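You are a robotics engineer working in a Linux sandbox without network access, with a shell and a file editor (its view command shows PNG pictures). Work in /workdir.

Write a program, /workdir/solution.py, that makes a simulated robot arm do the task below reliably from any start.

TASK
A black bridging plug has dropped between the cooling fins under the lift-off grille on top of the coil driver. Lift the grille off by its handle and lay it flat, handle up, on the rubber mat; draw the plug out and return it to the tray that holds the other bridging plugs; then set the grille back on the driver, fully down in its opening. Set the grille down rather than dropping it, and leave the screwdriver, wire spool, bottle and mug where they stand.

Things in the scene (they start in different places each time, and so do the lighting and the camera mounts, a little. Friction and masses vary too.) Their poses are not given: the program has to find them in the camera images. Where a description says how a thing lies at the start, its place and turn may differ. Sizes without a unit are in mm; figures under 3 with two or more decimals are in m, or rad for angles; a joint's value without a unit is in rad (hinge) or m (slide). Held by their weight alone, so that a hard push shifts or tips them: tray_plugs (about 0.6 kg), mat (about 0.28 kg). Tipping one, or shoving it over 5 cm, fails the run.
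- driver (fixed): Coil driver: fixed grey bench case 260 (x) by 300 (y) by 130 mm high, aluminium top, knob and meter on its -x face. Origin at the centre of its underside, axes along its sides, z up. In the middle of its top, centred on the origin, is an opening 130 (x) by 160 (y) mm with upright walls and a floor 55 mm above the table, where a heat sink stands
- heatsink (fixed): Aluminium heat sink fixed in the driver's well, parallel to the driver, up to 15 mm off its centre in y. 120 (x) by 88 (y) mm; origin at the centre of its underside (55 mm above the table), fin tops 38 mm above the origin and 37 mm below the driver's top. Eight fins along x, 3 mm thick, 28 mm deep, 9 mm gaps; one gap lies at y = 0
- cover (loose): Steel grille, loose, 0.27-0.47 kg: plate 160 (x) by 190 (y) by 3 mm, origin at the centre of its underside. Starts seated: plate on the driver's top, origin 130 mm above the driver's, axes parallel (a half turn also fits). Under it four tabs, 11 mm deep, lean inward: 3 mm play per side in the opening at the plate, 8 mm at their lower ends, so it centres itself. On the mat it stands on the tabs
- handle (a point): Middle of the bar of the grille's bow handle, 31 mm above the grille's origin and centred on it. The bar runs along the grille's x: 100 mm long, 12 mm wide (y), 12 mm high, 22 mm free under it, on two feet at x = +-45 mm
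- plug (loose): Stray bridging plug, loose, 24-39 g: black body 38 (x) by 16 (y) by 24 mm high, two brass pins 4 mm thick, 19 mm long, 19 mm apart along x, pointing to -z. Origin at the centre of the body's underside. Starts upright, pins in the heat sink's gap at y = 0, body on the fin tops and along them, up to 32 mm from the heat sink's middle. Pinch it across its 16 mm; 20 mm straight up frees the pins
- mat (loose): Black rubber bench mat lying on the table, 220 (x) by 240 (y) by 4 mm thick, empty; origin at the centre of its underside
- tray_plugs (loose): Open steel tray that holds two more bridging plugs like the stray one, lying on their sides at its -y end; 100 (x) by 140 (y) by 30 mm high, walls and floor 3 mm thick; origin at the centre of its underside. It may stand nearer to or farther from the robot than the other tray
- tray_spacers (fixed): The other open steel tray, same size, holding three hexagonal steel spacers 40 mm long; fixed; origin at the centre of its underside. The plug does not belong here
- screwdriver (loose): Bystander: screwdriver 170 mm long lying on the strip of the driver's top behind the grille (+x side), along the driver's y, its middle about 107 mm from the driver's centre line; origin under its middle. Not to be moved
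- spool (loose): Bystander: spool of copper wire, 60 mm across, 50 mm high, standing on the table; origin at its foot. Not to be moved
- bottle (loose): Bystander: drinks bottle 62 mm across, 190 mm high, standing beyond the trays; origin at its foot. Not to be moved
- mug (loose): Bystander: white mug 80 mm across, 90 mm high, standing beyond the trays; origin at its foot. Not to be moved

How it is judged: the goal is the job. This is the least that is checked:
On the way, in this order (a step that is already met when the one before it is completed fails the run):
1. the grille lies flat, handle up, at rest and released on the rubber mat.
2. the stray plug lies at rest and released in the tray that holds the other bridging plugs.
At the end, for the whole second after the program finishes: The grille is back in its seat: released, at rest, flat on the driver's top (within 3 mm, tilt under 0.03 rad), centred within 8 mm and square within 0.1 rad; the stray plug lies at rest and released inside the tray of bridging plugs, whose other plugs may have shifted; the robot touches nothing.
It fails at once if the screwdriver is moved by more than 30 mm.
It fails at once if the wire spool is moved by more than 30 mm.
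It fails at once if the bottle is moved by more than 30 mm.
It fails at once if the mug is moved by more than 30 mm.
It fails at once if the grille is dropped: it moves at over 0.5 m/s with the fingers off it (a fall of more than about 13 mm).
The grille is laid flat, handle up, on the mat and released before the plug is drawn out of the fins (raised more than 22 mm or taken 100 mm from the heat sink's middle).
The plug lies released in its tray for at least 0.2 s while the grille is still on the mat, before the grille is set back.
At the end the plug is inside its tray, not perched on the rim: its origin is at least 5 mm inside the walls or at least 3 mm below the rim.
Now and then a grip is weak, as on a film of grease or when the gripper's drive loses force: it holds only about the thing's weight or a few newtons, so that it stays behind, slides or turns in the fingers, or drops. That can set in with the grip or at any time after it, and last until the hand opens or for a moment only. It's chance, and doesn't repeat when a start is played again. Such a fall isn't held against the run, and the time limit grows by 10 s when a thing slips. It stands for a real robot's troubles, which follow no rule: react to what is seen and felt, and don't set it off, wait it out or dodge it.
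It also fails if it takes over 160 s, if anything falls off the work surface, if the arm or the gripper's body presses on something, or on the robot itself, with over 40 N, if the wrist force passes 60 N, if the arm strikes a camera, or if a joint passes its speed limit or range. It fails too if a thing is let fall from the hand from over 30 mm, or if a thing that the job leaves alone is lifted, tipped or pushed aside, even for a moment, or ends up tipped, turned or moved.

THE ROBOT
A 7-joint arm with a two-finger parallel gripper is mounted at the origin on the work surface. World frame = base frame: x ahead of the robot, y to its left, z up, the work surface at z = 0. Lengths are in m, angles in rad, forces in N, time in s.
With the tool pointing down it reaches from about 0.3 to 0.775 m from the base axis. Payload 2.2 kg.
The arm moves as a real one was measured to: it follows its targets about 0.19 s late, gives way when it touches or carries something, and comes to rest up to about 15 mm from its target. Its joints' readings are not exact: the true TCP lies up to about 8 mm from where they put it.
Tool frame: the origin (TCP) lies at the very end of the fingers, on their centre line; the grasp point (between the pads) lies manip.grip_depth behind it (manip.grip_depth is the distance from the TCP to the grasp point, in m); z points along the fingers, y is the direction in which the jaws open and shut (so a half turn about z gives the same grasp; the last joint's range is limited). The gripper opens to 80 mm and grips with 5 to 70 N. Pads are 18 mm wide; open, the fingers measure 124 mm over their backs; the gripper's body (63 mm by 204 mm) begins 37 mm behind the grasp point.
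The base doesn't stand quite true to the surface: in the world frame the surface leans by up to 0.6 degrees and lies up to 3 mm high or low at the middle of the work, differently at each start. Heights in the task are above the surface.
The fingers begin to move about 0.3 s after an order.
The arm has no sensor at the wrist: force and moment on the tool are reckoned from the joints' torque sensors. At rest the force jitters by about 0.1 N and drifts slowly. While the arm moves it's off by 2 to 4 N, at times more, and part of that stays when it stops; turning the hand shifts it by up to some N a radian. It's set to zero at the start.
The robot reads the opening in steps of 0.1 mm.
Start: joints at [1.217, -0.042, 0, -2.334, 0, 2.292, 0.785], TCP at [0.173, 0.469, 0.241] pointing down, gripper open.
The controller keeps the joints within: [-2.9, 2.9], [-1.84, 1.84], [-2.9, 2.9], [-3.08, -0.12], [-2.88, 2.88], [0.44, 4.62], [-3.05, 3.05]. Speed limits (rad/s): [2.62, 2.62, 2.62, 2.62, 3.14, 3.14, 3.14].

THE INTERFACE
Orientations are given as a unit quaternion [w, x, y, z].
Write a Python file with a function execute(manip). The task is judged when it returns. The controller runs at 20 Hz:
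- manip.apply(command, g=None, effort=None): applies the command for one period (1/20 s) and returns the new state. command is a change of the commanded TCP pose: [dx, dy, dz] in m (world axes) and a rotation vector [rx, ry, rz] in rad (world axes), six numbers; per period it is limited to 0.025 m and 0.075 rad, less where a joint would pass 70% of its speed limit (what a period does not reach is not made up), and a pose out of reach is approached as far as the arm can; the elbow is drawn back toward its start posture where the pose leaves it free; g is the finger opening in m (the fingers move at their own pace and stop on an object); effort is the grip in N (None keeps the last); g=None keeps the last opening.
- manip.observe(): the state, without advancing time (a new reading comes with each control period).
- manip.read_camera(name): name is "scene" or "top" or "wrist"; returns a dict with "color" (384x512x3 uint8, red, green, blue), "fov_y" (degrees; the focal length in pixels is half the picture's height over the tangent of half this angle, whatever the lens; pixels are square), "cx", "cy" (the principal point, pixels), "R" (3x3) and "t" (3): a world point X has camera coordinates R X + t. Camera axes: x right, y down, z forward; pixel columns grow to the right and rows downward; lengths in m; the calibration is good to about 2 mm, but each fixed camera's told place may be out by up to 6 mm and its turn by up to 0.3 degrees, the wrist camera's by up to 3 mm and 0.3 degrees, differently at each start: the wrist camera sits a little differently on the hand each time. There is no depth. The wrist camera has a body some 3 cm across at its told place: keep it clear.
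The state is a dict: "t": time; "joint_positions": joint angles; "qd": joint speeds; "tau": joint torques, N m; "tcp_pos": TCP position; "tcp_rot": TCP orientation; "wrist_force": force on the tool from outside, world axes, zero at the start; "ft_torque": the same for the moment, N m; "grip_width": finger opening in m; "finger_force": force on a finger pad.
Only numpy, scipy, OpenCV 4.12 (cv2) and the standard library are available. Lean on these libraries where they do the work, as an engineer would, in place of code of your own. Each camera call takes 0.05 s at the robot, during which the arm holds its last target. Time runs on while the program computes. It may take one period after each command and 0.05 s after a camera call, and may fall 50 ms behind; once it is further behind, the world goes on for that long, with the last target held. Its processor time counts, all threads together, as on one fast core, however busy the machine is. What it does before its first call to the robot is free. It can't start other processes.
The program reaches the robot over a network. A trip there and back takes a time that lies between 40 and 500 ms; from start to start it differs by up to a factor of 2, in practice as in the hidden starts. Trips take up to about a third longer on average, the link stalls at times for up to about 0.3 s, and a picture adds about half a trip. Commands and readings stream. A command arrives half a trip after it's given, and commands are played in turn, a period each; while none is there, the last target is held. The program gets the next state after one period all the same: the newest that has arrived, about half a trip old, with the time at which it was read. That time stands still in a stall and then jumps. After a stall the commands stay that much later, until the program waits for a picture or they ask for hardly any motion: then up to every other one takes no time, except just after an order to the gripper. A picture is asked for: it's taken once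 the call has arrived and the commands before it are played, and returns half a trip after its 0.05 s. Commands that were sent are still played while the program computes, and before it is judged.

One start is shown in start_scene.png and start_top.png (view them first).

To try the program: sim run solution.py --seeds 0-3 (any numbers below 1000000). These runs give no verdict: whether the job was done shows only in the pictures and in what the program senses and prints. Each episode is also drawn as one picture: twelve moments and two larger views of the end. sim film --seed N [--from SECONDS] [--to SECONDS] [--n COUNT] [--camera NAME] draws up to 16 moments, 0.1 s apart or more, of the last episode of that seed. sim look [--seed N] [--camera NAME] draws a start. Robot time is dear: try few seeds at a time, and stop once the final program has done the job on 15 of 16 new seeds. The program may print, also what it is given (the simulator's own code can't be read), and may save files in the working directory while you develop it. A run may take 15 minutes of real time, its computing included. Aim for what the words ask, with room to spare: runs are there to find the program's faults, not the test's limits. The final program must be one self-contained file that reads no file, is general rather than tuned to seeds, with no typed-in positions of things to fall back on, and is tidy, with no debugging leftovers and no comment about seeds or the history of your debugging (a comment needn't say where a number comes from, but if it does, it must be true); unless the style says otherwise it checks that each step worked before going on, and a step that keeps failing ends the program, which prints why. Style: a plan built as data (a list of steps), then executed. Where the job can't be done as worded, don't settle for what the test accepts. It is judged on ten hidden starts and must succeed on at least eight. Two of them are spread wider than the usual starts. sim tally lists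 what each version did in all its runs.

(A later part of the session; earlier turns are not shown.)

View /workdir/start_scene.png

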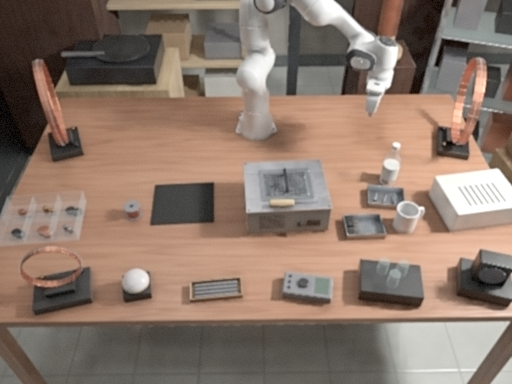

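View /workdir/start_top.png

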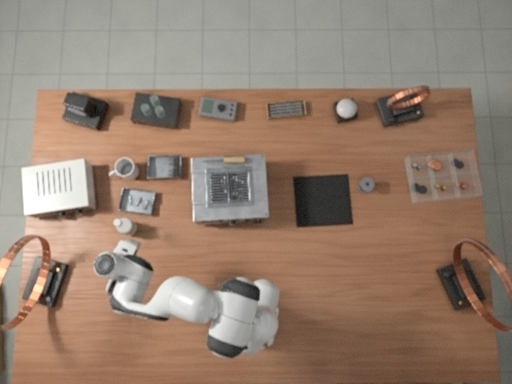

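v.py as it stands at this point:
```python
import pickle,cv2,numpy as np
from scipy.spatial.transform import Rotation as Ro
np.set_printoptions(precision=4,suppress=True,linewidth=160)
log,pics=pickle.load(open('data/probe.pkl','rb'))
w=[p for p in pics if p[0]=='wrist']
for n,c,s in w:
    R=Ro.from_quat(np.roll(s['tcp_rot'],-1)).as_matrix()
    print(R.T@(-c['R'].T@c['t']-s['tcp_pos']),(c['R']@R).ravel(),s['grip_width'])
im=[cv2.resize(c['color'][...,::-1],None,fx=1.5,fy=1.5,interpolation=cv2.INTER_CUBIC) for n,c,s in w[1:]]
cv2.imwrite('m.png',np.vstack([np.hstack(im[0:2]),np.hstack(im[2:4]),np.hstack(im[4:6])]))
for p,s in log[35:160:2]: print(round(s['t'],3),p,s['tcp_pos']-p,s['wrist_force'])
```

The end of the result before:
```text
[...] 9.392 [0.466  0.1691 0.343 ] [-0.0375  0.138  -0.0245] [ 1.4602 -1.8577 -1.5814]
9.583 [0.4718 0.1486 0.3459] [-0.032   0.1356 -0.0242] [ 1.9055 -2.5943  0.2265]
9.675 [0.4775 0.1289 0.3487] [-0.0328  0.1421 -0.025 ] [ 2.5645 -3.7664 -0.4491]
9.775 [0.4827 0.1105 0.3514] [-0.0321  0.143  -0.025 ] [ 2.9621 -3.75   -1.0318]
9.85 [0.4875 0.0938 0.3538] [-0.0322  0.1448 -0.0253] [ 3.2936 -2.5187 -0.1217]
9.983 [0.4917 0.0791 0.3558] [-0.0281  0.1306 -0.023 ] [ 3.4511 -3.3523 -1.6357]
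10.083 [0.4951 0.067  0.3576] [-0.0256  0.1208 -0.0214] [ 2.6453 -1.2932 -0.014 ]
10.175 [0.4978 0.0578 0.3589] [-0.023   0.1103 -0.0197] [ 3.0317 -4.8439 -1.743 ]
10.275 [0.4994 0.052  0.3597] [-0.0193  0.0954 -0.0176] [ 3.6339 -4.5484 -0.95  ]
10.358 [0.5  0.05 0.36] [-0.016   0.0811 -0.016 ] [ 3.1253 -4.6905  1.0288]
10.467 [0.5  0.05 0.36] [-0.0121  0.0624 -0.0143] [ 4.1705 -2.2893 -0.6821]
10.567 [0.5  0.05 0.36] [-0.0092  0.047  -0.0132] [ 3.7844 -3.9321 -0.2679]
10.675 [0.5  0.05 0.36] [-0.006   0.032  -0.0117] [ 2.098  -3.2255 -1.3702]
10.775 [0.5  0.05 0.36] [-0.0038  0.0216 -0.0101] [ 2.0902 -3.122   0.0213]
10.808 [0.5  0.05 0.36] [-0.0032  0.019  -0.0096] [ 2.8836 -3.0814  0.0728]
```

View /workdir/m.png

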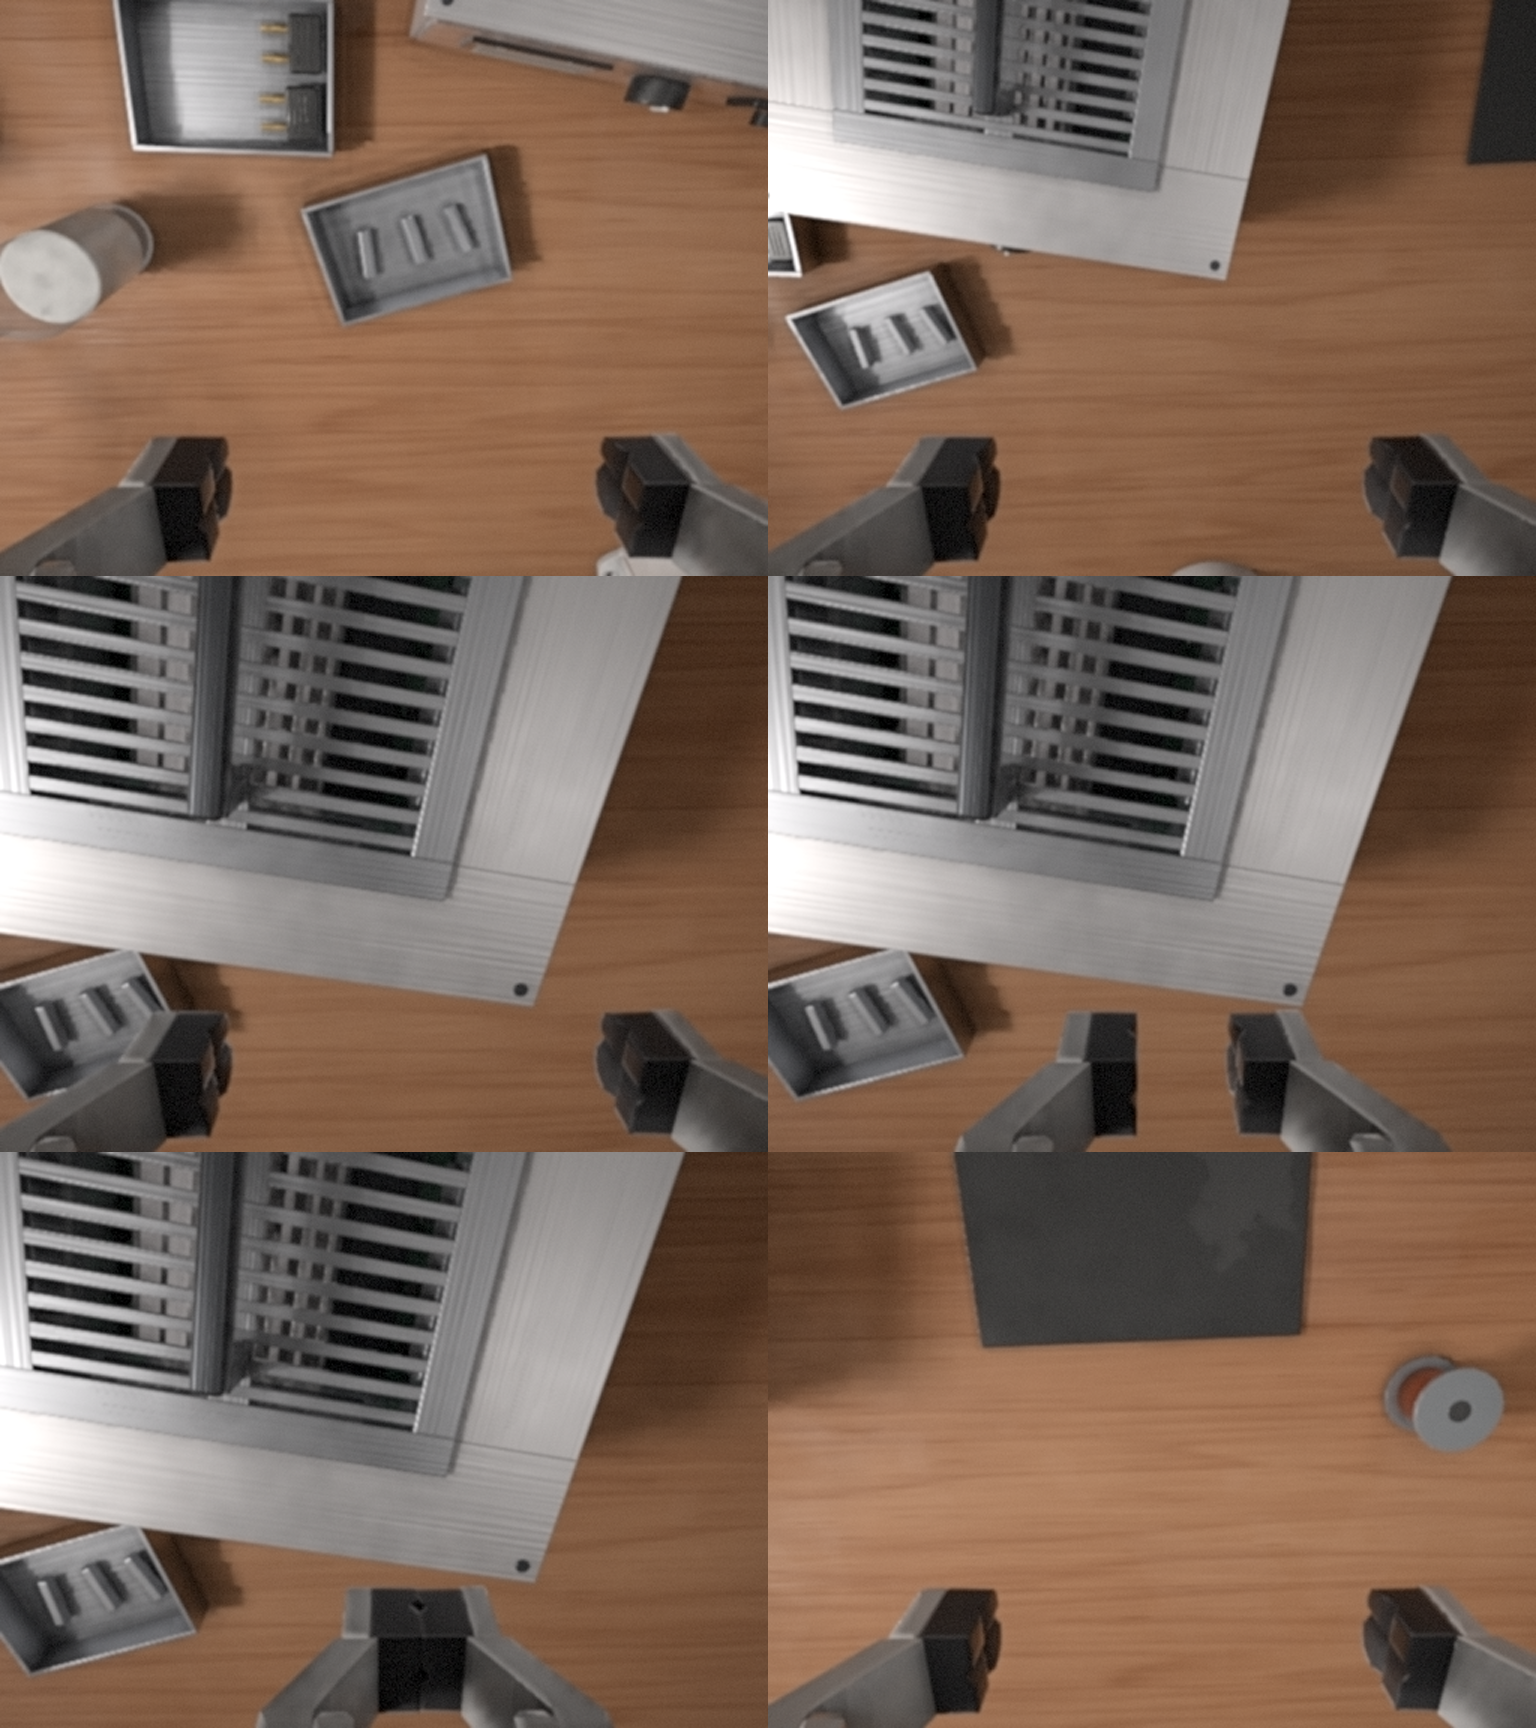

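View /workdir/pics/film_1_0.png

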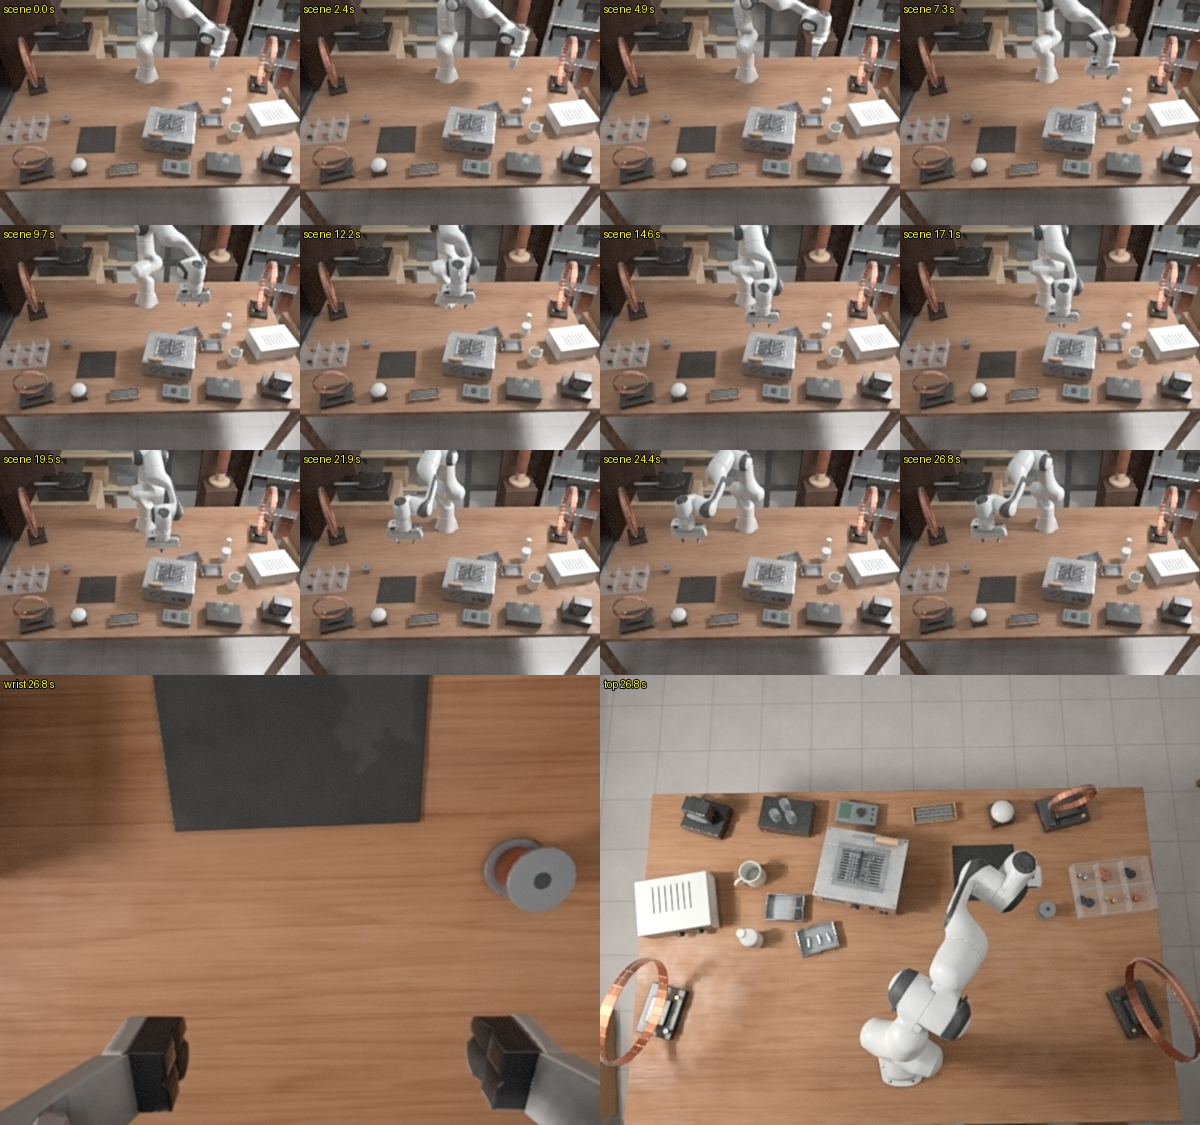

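```bash
cd /workdir; cat > v.py <<'E'
import pickle,cv2,numpy as np
log,pics=pickle.load(open('data/probe.pkl','rb'))
def K(c):
    f=192/np.tan(np.radians(c['fov_y'])/2); return np.array([[f,0,c['cx']],[0,f,c['cy']],[0,0,1]])
def ortho(c,o,yaw,n,res):
    ex=np.array([np.cos(yaw),np.sin(yaw),0]);ey=np.array([-np.sin(yaw),np.cos(yaw),0])
    o=np.array(o)-ex*res*n/2-ey*res*n/2
    H=K(c)@np.c_[c['R']@ex*res,c['R']@ey*res,c['R']@o+c['t']]
    return cv2.warpPerspective(c['color'][...,::-1].copy(),H,(n,n),flags=cv2.INTER_CUBIC|cv2.WARP_INVERSE_MAP)
w=[p[1] for p in pics if p[0]=='wrist']
a=[ortho(w[i],[.62,.11,.133],-.17,750,.0004) for i in (2,3)]
b=[ortho(pics[i][1],[.5,.1,0],0,750,.002) for i in (0,1)]
cv2.imwrite('m.png',np.vstack([np.hstack(a),np.hstack(b)]))
E
python3 v.py; mkdir -p looks; for i in 0 1 2 3 4 5; do cp pics/look_$((i+1)).png looks/top_$i.png; done; time (for s in $(seq 6 35); do f=$(sim look --seed $s --camera top | awk '{print $2}'); mv $f looks/top_$s.png; done); sim tally
```

View /workdir/m.png

```text
version 1, probe.py: 1 runs, on seeds 0; peak wrist force 1 N, highest fall 0 mm, largest shift of a thing to be left alone 0 mm
The program as it stands hasn't run.

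real	1m9.012s
user	0m0.888s
sys	0m0.267s
```

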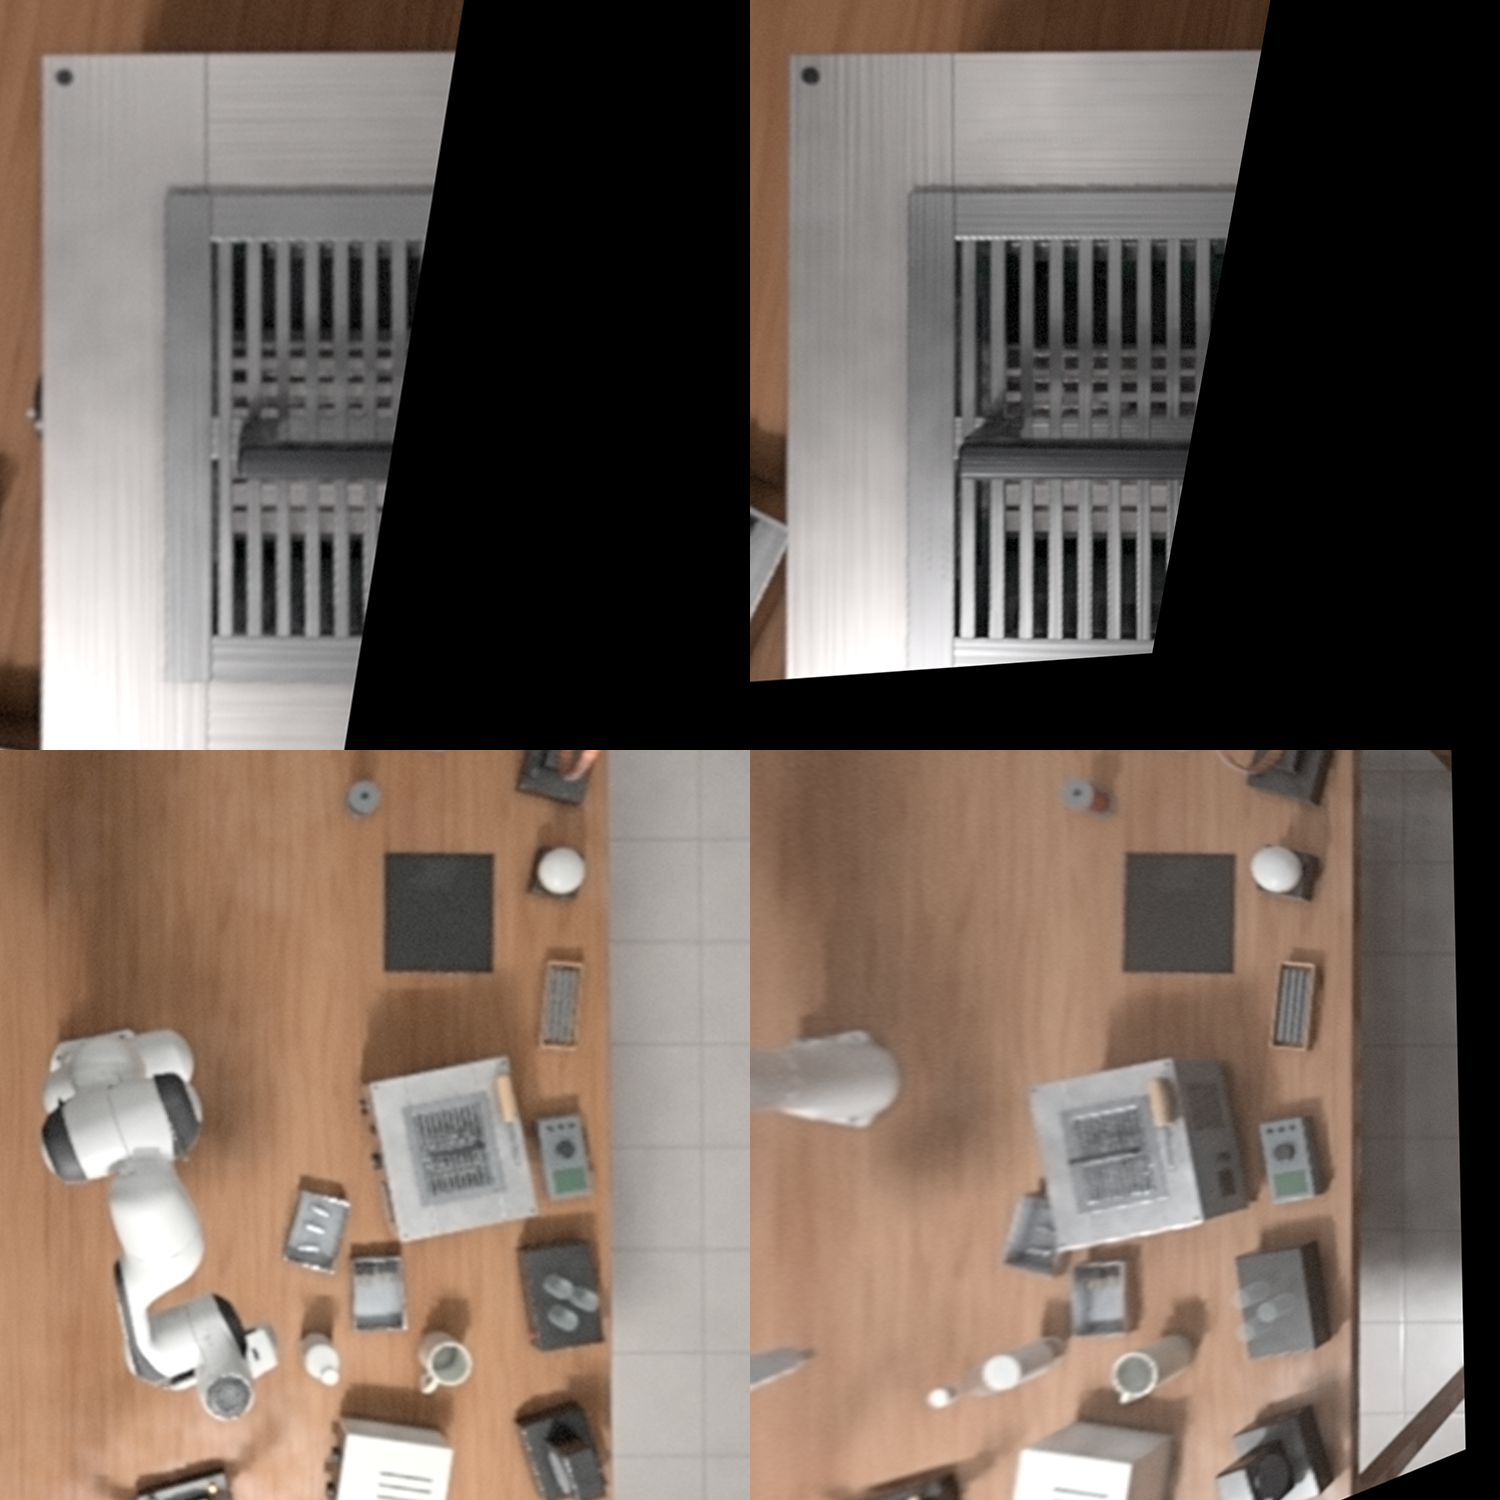

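```bash
cd /workdir; cat > mkcal.py <<'E'
import pickle,cv2,numpy as np,glob
log,pics=pickle.load(open('data/probe.pkl','rb'))
c0=pics[0][1]
def K(c):
    f=192/np.tan(np.radians(c['fov_y'])/2); return np.array([[f,0,c['cx']],[0,f,c['cy']],[0,0,1]])
H0=K(c0)@np.c_[c0['R'][:,:2],c0['t']]
sift=cv2.SIFT_create(contrastThreshold=.01)
def feat(im):
    g=cv2.resize(cv2.cvtColor(im,cv2.COLOR_RGB2GRAY),None,fx=2,fy=2); k,d=sift.detectAndCompute(g,None); return (np.array([x.pt for x in k])-.5)/2,d
p0,d0=feat(c0['color'])
X=cv2.perspectiveTransform(p0[None],np.linalg.inv(H0))[0]
ok=(X[:,0]<.97)&(abs(X[:,1])<1.)&((X[:,0]>.82)|(abs(X[:,1])>.68)|(X[:,0]<.1)&(X[:,1]<-.1))
X,d0=X[ok],d0[ok]
out={}
for f in glob.glob('looks/top_*.png'):
    s=int(f.split('_')[1][:-4]); im=cv2.imread(f)[...,::-1].copy(); p,d=feat(im)
    m=[a for a,b in cv2.BFMatcher().knnMatch(d0,d,k=2) if a.distance<.8*b.distance]
    A=np.c_[X[[a.queryIdx for a in m]],np.zeros(len(m))];B=p[[a.trainIdx for a in m]]
    _,inl=cv2.findHomography(A[:,:2],B,cv2.RANSAC,2.5); i=inl.ravel()>0
    from scipy.optimize import least_squares
    C0=-c0['R'].T@c0['t']
    def res(v):
        R=cv2.Rodrigues(v[:3])[0]@c0['R']; q=(A[i]-C0-v[3:])@R.T@K(c0).T
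        return np.r_[(q[:,:2]/q[:,2:]-B[i]).ravel(),v[3:]*30]
    v=least_squares(res,np.zeros(6)).x; R=cv2.Rodrigues(v[:3])[0]@c0['R']
    out[s]=dict(c0,color=im,R=R,t=-R@(C0+v[3:]))
pickle.dump(out,open('data/tops.pkl','wb'))
ims=[]
for s in sorted(out):
    c=out[s];res=.004
    H=K(c)@np.c_[c['R']@[0,-res,0],c['R']@[-res,0,0],c['R']@[.9,.75,0]+c['t']]
    ims.append(cv2.putText(cv2.warpPerspective(c['color'][...,::-1].copy(),H,(360,170),flags=cv2.INTER_CUBIC|cv2.WARP_INVERSE_MAP),str(s),(320,160),0,.6,(255,255,255)))
cv2.imwrite('m.png',np.vstack([np.hstack(ims[i:i+4]) for i in range(0,36,4)]))
E
python3 mkcal.py
```

View /workdir/m.png

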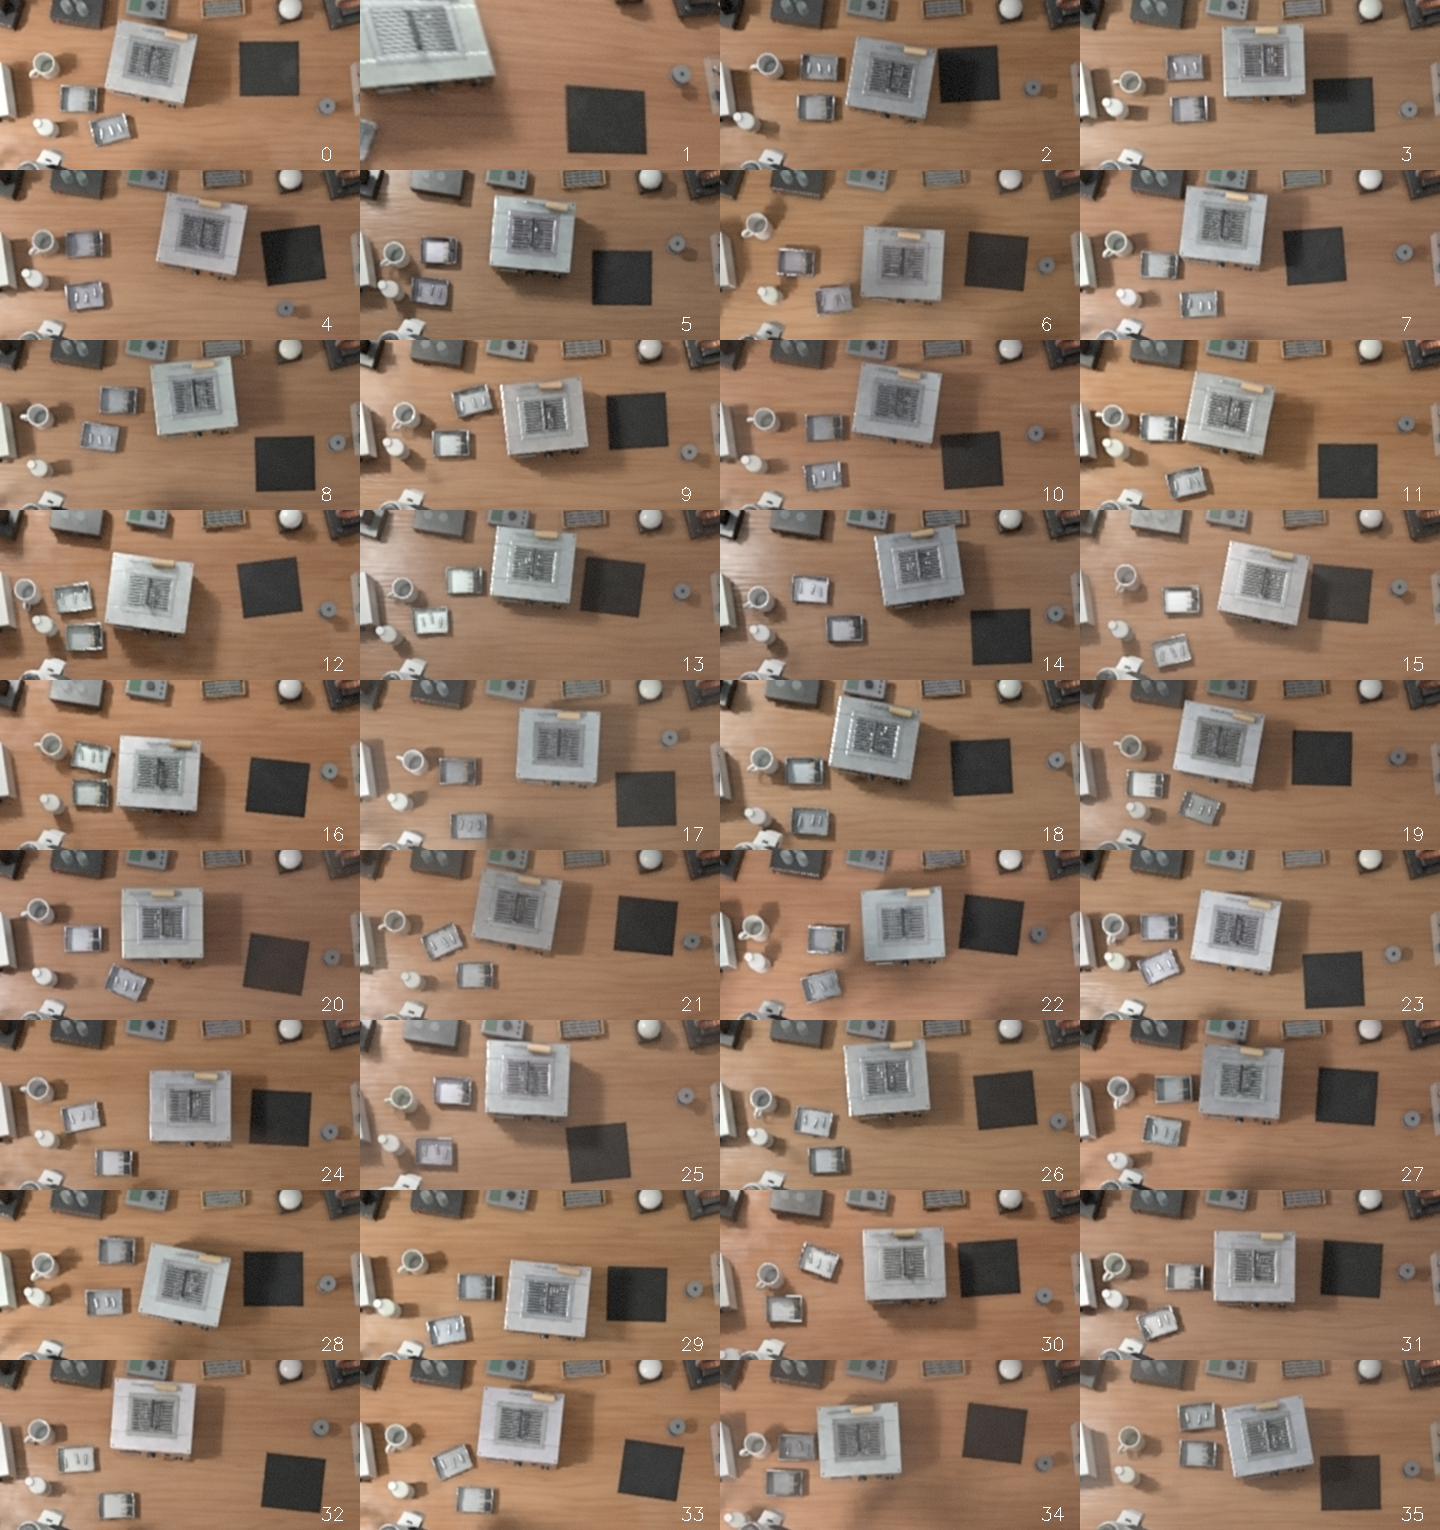

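```bash
cd /workdir; cat > p_vision.py <<'E'
import cv2
import numpy as np
from scipy import ndimage
from scipy.optimize import least_squares
from scipy.spatial.transform import Rotation

cv2.setNumThreads(1)

DRIVER_SIZE, DRIVER_TOP = (0.260, 0.300), 0.130
MAT_SIZE, MAT_TOP = (0.220, 0.240), 0.004
TRAY_SIZE, TRAY_TOP, TRAY_WALL = (0.100, 0.140), 0.030, 0.003
REACH = (0.28, 0.80)


class Pose:
    """A rigid frame: origin p and axes R in the world."""

    def __init__(self, p, R=np.eye(3)):
        self.p, self.R = np.array(p, float), np.array(R, float)

    @classmethod
    def flat(cls, p, yaw):
        return cls(p, Rotation.from_euler("z", yaw).as_matrix())

    @property
    def yaw(self):
        return np.arctan2(self.R[1, 0], self.R[0, 0])

    def world(self, points):
        return np.asarray(points, float) @ self.R.T + self.p

    def local(self, points):
        return (np.asarray(points, float) - self.p) @ self.R

    def shifted(self, *offset):
        return Pose(self.world(offset), self.R)

    def __repr__(self):
        return f"{np.round(self.p,4)} {np.round(Rotation.from_matrix(self.R).as_euler('xyz'),3)}"


class View:
    """A picture with its camera's calibration."""

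    def __init__(self, shot):
        self.rgb = np.asarray(shot["color"], np.float32)
        focal = self.rgb.shape[0] / 2 / np.tan(np.radians(shot["fov_y"]) / 2)
        self.K = np.array([[focal, 0, shot["cx"]], [0, focal, shot["cy"]], [0, 0, 1]])
        self.R = np.array(shot["R"], float)
        self.eye = -self.R.T @ np.array(shot["t"], float)
        self.grey = self.rgb.mean(axis=2)
        red, _, blue = cv2.split(cv2.GaussianBlur(self.rgb, (0, 0), 0.7))
        self.warmth = (red - blue) / (red + blue + 20)

    def project(self, points):
        q = (np.asarray(points) - self.eye) @ (self.K @ self.R).T
        return q[..., :2] / q[..., 2:]

    def rectify(self, image, plane, half, res, outside=0.0):
        n = [2 * int(round(h / res)) + 1 for h in half]
        corner = plane.world([-(n[0] // 2) * res, -(n[1] // 2) * res, 0])
        H = self.K @ self.R @ np.c_[plane.R[:, :2] * res, corner - self.eye]
        return cv2.warpPerspective(image, H, n, flags=cv2.INTER_LINEAR | cv2.WARP_INVERSE_MAP,
                                   borderValue=outside)


def grid(half, res):
    return np.meshgrid(*[np.arange(-round(h / res), round(h / res) + 1) * res for h in half])


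def rectangle_map(image, res, size, ring, yaws):
    """Per cell: the best 'inside minus surrounding ring' score of a rectangle there, and its yaw."""
    radius = np.hypot(*size) / 2 + 1.5 * ring
    x, y = grid((radius, radius), res)
    scores = []
    for yaw in yaws:
        u, v = x * np.cos(yaw) + y * np.sin(yaw), y * np.cos(yaw) - x * np.sin(yaw)
        out = np.maximum(abs(u) - size[0] / 2, abs(v) - size[1] / 2)
        inside = np.clip(0.5 - out / res, 0, 1)
        rim, border = inside * (out > -ring), (1 - inside) * (out < ring)
        kernel = (inside / inside.sum() + rim / rim.sum()) / 2 - border / border.sum()
        scores.append(cv2.filter2D(image, -1, kernel.astype(np.float32), borderType=cv2.BORDER_CONSTANT))
    return np.max(scores, axis=0), np.asarray(yaws)[np.argmax(scores, axis=0)]


def survey(view):
    res, half, middle = 0.005, (0.45, 0.85), np.array([0.5, 0.0])
    x, y = grid(half, res)
    x, y = x + middle[0], y + middle[1]
    free = (np.hypot(x, y) > REACH[0]) & (np.hypot(x, y) < REACH[1]) & (x > 0.2)
    table = Pose([*middle, 0])
    wood_warmth = np.median(view.rectify(view.warmth, table, half, res)[free])
    wood_grey = np.median(view.rectify(view.grey, table, half, res)[free])
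    neutral = np.clip((0.7 - view.warmth / wood_warmth) / 0.3, 0, 1)
    dark = np.clip((0.8 - view.grey / wood_grey) / 0.2, 0, 1)
    yaws = np.radians(np.arange(-45, 46, 3))

    def find(image, size, height, ring, count=1):
        flat = view.rectify(image, table.shifted(0, 0, height), half, res)
        score, yaw = rectangle_map(flat, res, size, ring, yaws)
        found = []
        for _ in range(count):
            i = np.unravel_index(np.argmax(score * free), score.shape)
            pose = Pose.flat([x[i], y[i], 0], yaw[i]); pose.score=score[i]
            at = pose.local(np.dstack([x, y, 0 * x]))
            free[(abs(at[..., 0]) < size[0] / 2 + 0.04) & (abs(at[..., 1]) < size[1] / 2 + 0.04)] = False
            found.append(pose)
        return found
    driver, = find(neutral * (1 - 0.6*dark), DRIVER_SIZE, DRIVER_TOP, 0.025)
    mat, = find(neutral * dark, MAT_SIZE, MAT_TOP, 0.02)
    trays = find(neutral, TRAY_SIZE, TRAY_TOP, 0.015, count=3)
    return driver, mat, trays
E
cat > t1.py <<'E'
from p_vision import *
import pickle,time
T=pickle.load(open('data/tops.pkl','rb'));ims=[]
for s in sorted(T):
    v=View(T[s]);t=time.time();d,m,tr=survey(v)
    print(s,round(time.time()-t,2),d,[round(float(o.score),2) for o in [d,m,*tr]],[round(o.yaw,2) for o in [m,*tr]])
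    im=T[s]['color'][...,::-1].copy()
    for o,sz,z,col in [(d,DRIVER_SIZE,.13,(0,0,255)),(m,MAT_SIZE,0,(0,255,0))]+[(t,TRAY_SIZE,.03,c) for t,c in zip(tr,[(255,0,0),(255,0,0),(0,255,255)])]:
        P=v.project(o.world([[a*sz[0]/2,b*sz[1]/2,z] for a,b in[(1,1),(1,-1),(-1,-1),(-1,1)]]))
        cv2.polylines(im,[(P*16).astype(np.int32)],True,col,1,cv2.LINE_AA,4)
    ims.append(im[90:260,60:420])
cv2.imwrite('m.png',np.vstack([np.hstack(ims[i:i+4]) for i in range(0,36,4)]))
E
python3 t1.py
```

View /workdir/m.png

```text
0 0.36 [0.615 0.14  0.   ] [ 0.     0.    -0.209] [0.77, 0.72, 0.79, 0.78, 0.37] [np.float64(0.0), np.float64(-0.05), np.float64(0.26), np.float64(0.47)]
1 0.34 [0.305 0.735 0.   ] [ 0.     0.    -0.209] [0.43, 0.49, 0.43, 0.27, 0.24] [np.float64(0.05), np.float64(0.21), np.float64(0.73), np.float64(0.31)]
2 0.33 [0.555 0.065 0.   ] [ 0.     0.    -0.209] [0.77, 0.67, 0.8, 0.76, 0.4] [np.float64(0.1), np.float64(-0.05), np.float64(-0.05), np.float64(0.47)]
3 0.33 [0.62  0.015 0.   ] [0.    0.    0.052] [0.76, 0.72, 0.83, 0.81, 0.39] [np.float64(0.05), np.float64(0.05), np.float64(0.05), np.float64(0.47)]
4 0.34 [ 0.605 -0.055  0.   ] [ 0.     0.    -0.157] [0.78, 0.66, 0.79, 0.75, 0.39] [np.float64(0.1), np.float64(0.05), np.float64(0.16), np.float64(0.47)]
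5 0.33 [0.61 0.06 0.  ] [ 0.     0.    -0.105] [0.74, 0.7, 0.75, 0.73, 0.39] [np.float64(0.0), np.float64(-0.05), np.float64(-0.1), np.float64(0.47)]
6 0.35 [0.5  0.02 0.  ] [ 0.     0.    -0.052] [0.79, 0.58, 0.82, 0.78, 0.35] [np.float64(-0.05), np.float64(0.16), np.float64(-0.05), np.float64(0.52)]
7 0.34 [0.63  0.165 0.   ] [ 0.     0.    -0.105] [0.64, 0.74, 0.79, 0.72, 0.33] [np.float64(0.1), np.float64(0.05), np.float64(-0.05), np.float64(0.37)]
8 0.34 [ 0.635 -0.025  0.   ] [0.    0.    0.105] [0.69, 0.69, 0.77, 0.76, 0.38] [np.float64(0.05), np.float64(-0.05), np.float64(-0.16), np.float64(0.47)]
9 0.34 [0.565 0.015 0.   ] [0.    0.    0.105] [0.78, 0.66, 0.8, 0.76, 0.44] [np.float64(0.1), np.float64(0.26), np.float64(0.05), np.float64(-0.05)]
10 0.33 [0.615 0.04  0.   ] [ 0.     0.    -0.157] [0.74, 0.62, 0.81, 0.8, 0.42] [np.float64(0.0), np.float64(0.05), np.float64(0.16), np.float64(-0.79)]
11 0.34 [0.575 0.145 0.   ] [ 0.     0.    -0.209] [0.77, 0.69, 0.77, 0.72, 0.39] [np.float64(0.0), np.float64(0.26), np.float64(-0.05), np.float64(0.47)]
12 0.33 [0.535 0.145 0.   ] [ 0.     0.    -0.157] [0.74, 0.73, 0.68, 0.67, 0.39] [np.float64(0.1), np.float64(0.16), np.float64(0.05), np.float64(0.52)]
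13 0.32 [0.64 0.06 0.  ] [ 0.     0.    -0.105] [0.71, 0.6, 0.77, 0.71, 0.38] [np.float64(-0.1), np.float64(0.05), np.float64(0.05), np.float64(0.52)]
14 0.33 [ 0.64  -0.045  0.   ] [0.    0.    0.105] [0.69, 0.7, 0.76, 0.75, 0.46] [np.float64(0.05), np.float64(0.05), np.float64(-0.05), np.float64(0.05)]
15 0.32 [0.575 0.02  0.   ] [ 0.     0.    -0.209] [0.77, 0.62, 0.77, 0.76, 0.38] [np.float64(-0.05), np.float64(0.05), np.float64(0.26), np.float64(0.47)]
16 0.32 [0.5  0.11 0.  ] [ 0.     0.    -0.052] [0.77, 0.69, 0.81, 0.79, 0.39] [np.float64(-0.1), np.float64(-0.21), np.float64(-0.05), np.float64(0.47)]
17 0.32 [ 0.6  -0.04  0.  ] [ 0.     0.    -0.052] [0.73, 0.66, 0.81, 0.77, 0.45] [np.float64(0.05), np.float64(-0.05), np.float64(0.05), np.float64(0.47)]
18 0.31 [0.63  0.115 0.   ] [ 0.     0.    -0.157] [0.62, 0.72, 0.67, 0.67, 0.42] [np.float64(0.05), np.float64(-0.05), np.float64(-0.05), np.float64(-0.21)]
19 0.3 [0.615 0.18  0.   ] [ 0.     0.    -0.209] [0.73, 0.66, 0.81, 0.74, 0.35] [np.float64(-0.05), np.float64(-0.37), np.float64(-0.05), np.float64(0.47)]
20 0.3 [0.575 0.095 0.   ] [0. 0. 0.] [0.79, 0.52, 0.76, 0.76, 0.39] [np.float64(-0.1), np.float64(0.05), np.float64(-0.42), np.float64(0.52)]
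21 0.3 [0.625 0.115 0.   ] [ 0.     0.    -0.157] [0.77, 0.62, 0.81, 0.79, 0.31] [np.float64(-0.1), np.float64(0.42), np.float64(0.05), np.float64(0.63)]
22 0.3 [0.565 0.015 0.   ] [0.    0.    0.052] [0.74, 0.69, 0.78, 0.74, 0.4] [np.float64(-0.1), np.float64(0.26), np.float64(-0.05), np.float64(0.47)]
23 0.3 [0.545 0.12  0.   ] [ 0.     0.    -0.157] [0.76, 0.72, 0.78, 0.75, 0.3] [np.float64(0.05), np.float64(0.05), np.float64(0.42), np.float64(0.47)]
24 0.31 [ 0.525 -0.01   0.   ] [0. 0. 0.] [0.79, 0.61, 0.79, 0.78, 0.39] [np.float64(0.0), np.float64(0.21), np.float64(0.05), np.float64(0.47)]
25 0.32 [0.62 0.07 0.  ] [ 0.     0.    -0.052] [0.59, 0.65, 0.69, 0.66, 0.42] [np.float64(0.1), np.float64(-0.05), np.float64(-0.05), np.float64(-0.73)]
26 0.31 [0.63 0.08 0.  ] [0.    0.    0.052] [0.74, 0.61, 0.79, 0.75, 0.44] [np.float64(0.1), np.float64(0.05), np.float64(-0.16), np.float64(0.31)]
27 0.32 [0.615 0.1   0.   ] [ 0.     0.    -0.052] [0.76, 0.69, 0.74, 0.74, 0.37] [np.float64(-0.1), np.float64(0.05), np.float64(-0.16), np.float64(0.42)]
28 0.33 [0.49  0.015 0.   ] [ 0.     0.    -0.209] [0.77, 0.68, 0.81, 0.79, 0.43] [np.float64(0.0), np.float64(-0.05), np.float64(0.05), np.float64(-0.1)]
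29 0.32 [0.445 0.    0.   ] [ 0.     0.    -0.105] [0.8, 0.66, 0.78, 0.72, 0.4] [np.float64(-0.05), np.float64(-0.05), np.float64(0.21), np.float64(-0.26)]
30 0.32 [0.57 0.01 0.  ] [0.    0.    0.052] [0.78, 0.66, 0.79, 0.74, 0.47] [np.float64(0.1), np.float64(-0.37), np.float64(-0.05), np.float64(0.1)]
31 0.32 [0.56 0.05 0.  ] [ 0.     0.    -0.052] [0.78, 0.68, 0.76, 0.68, 0.38] [np.float64(-0.1), np.float64(0.05), np.float64(0.31), np.float64(0.47)]
32 0.31 [0.635 0.13  0.   ] [ 0.     0.    -0.052] [0.7, 0.66, 0.81, 0.81, 0.33] [np.float64(-0.1), np.float64(0.05), np.float64(0.05), np.float64(0.58)]
33 0.31 [0.6 0.1 0. ] [ 0.     0.    -0.105] [0.77, 0.7, 0.81, 0.8, 0.34] [np.float64(-0.1), np.float64(0.42), np.float64(-0.05), np.float64(0.52)]
34 0.31 [0.545 0.18  0.   ] [0.    0.    0.052] [0.71, 0.56, 0.8, 0.7, 0.37] [np.float64(-0.1), np.float64(-0.05), np.float64(0.05), np.float64(-0.79)]
35 0.29 [0.565 0.    0.   ] [0.    0.    0.157] [0.77, 0.54, 0.8, 0.79, 0.38] [np.float64(0.05), np.float64(-0.05), np.float64(0.1), np.float64(0.47)]
```

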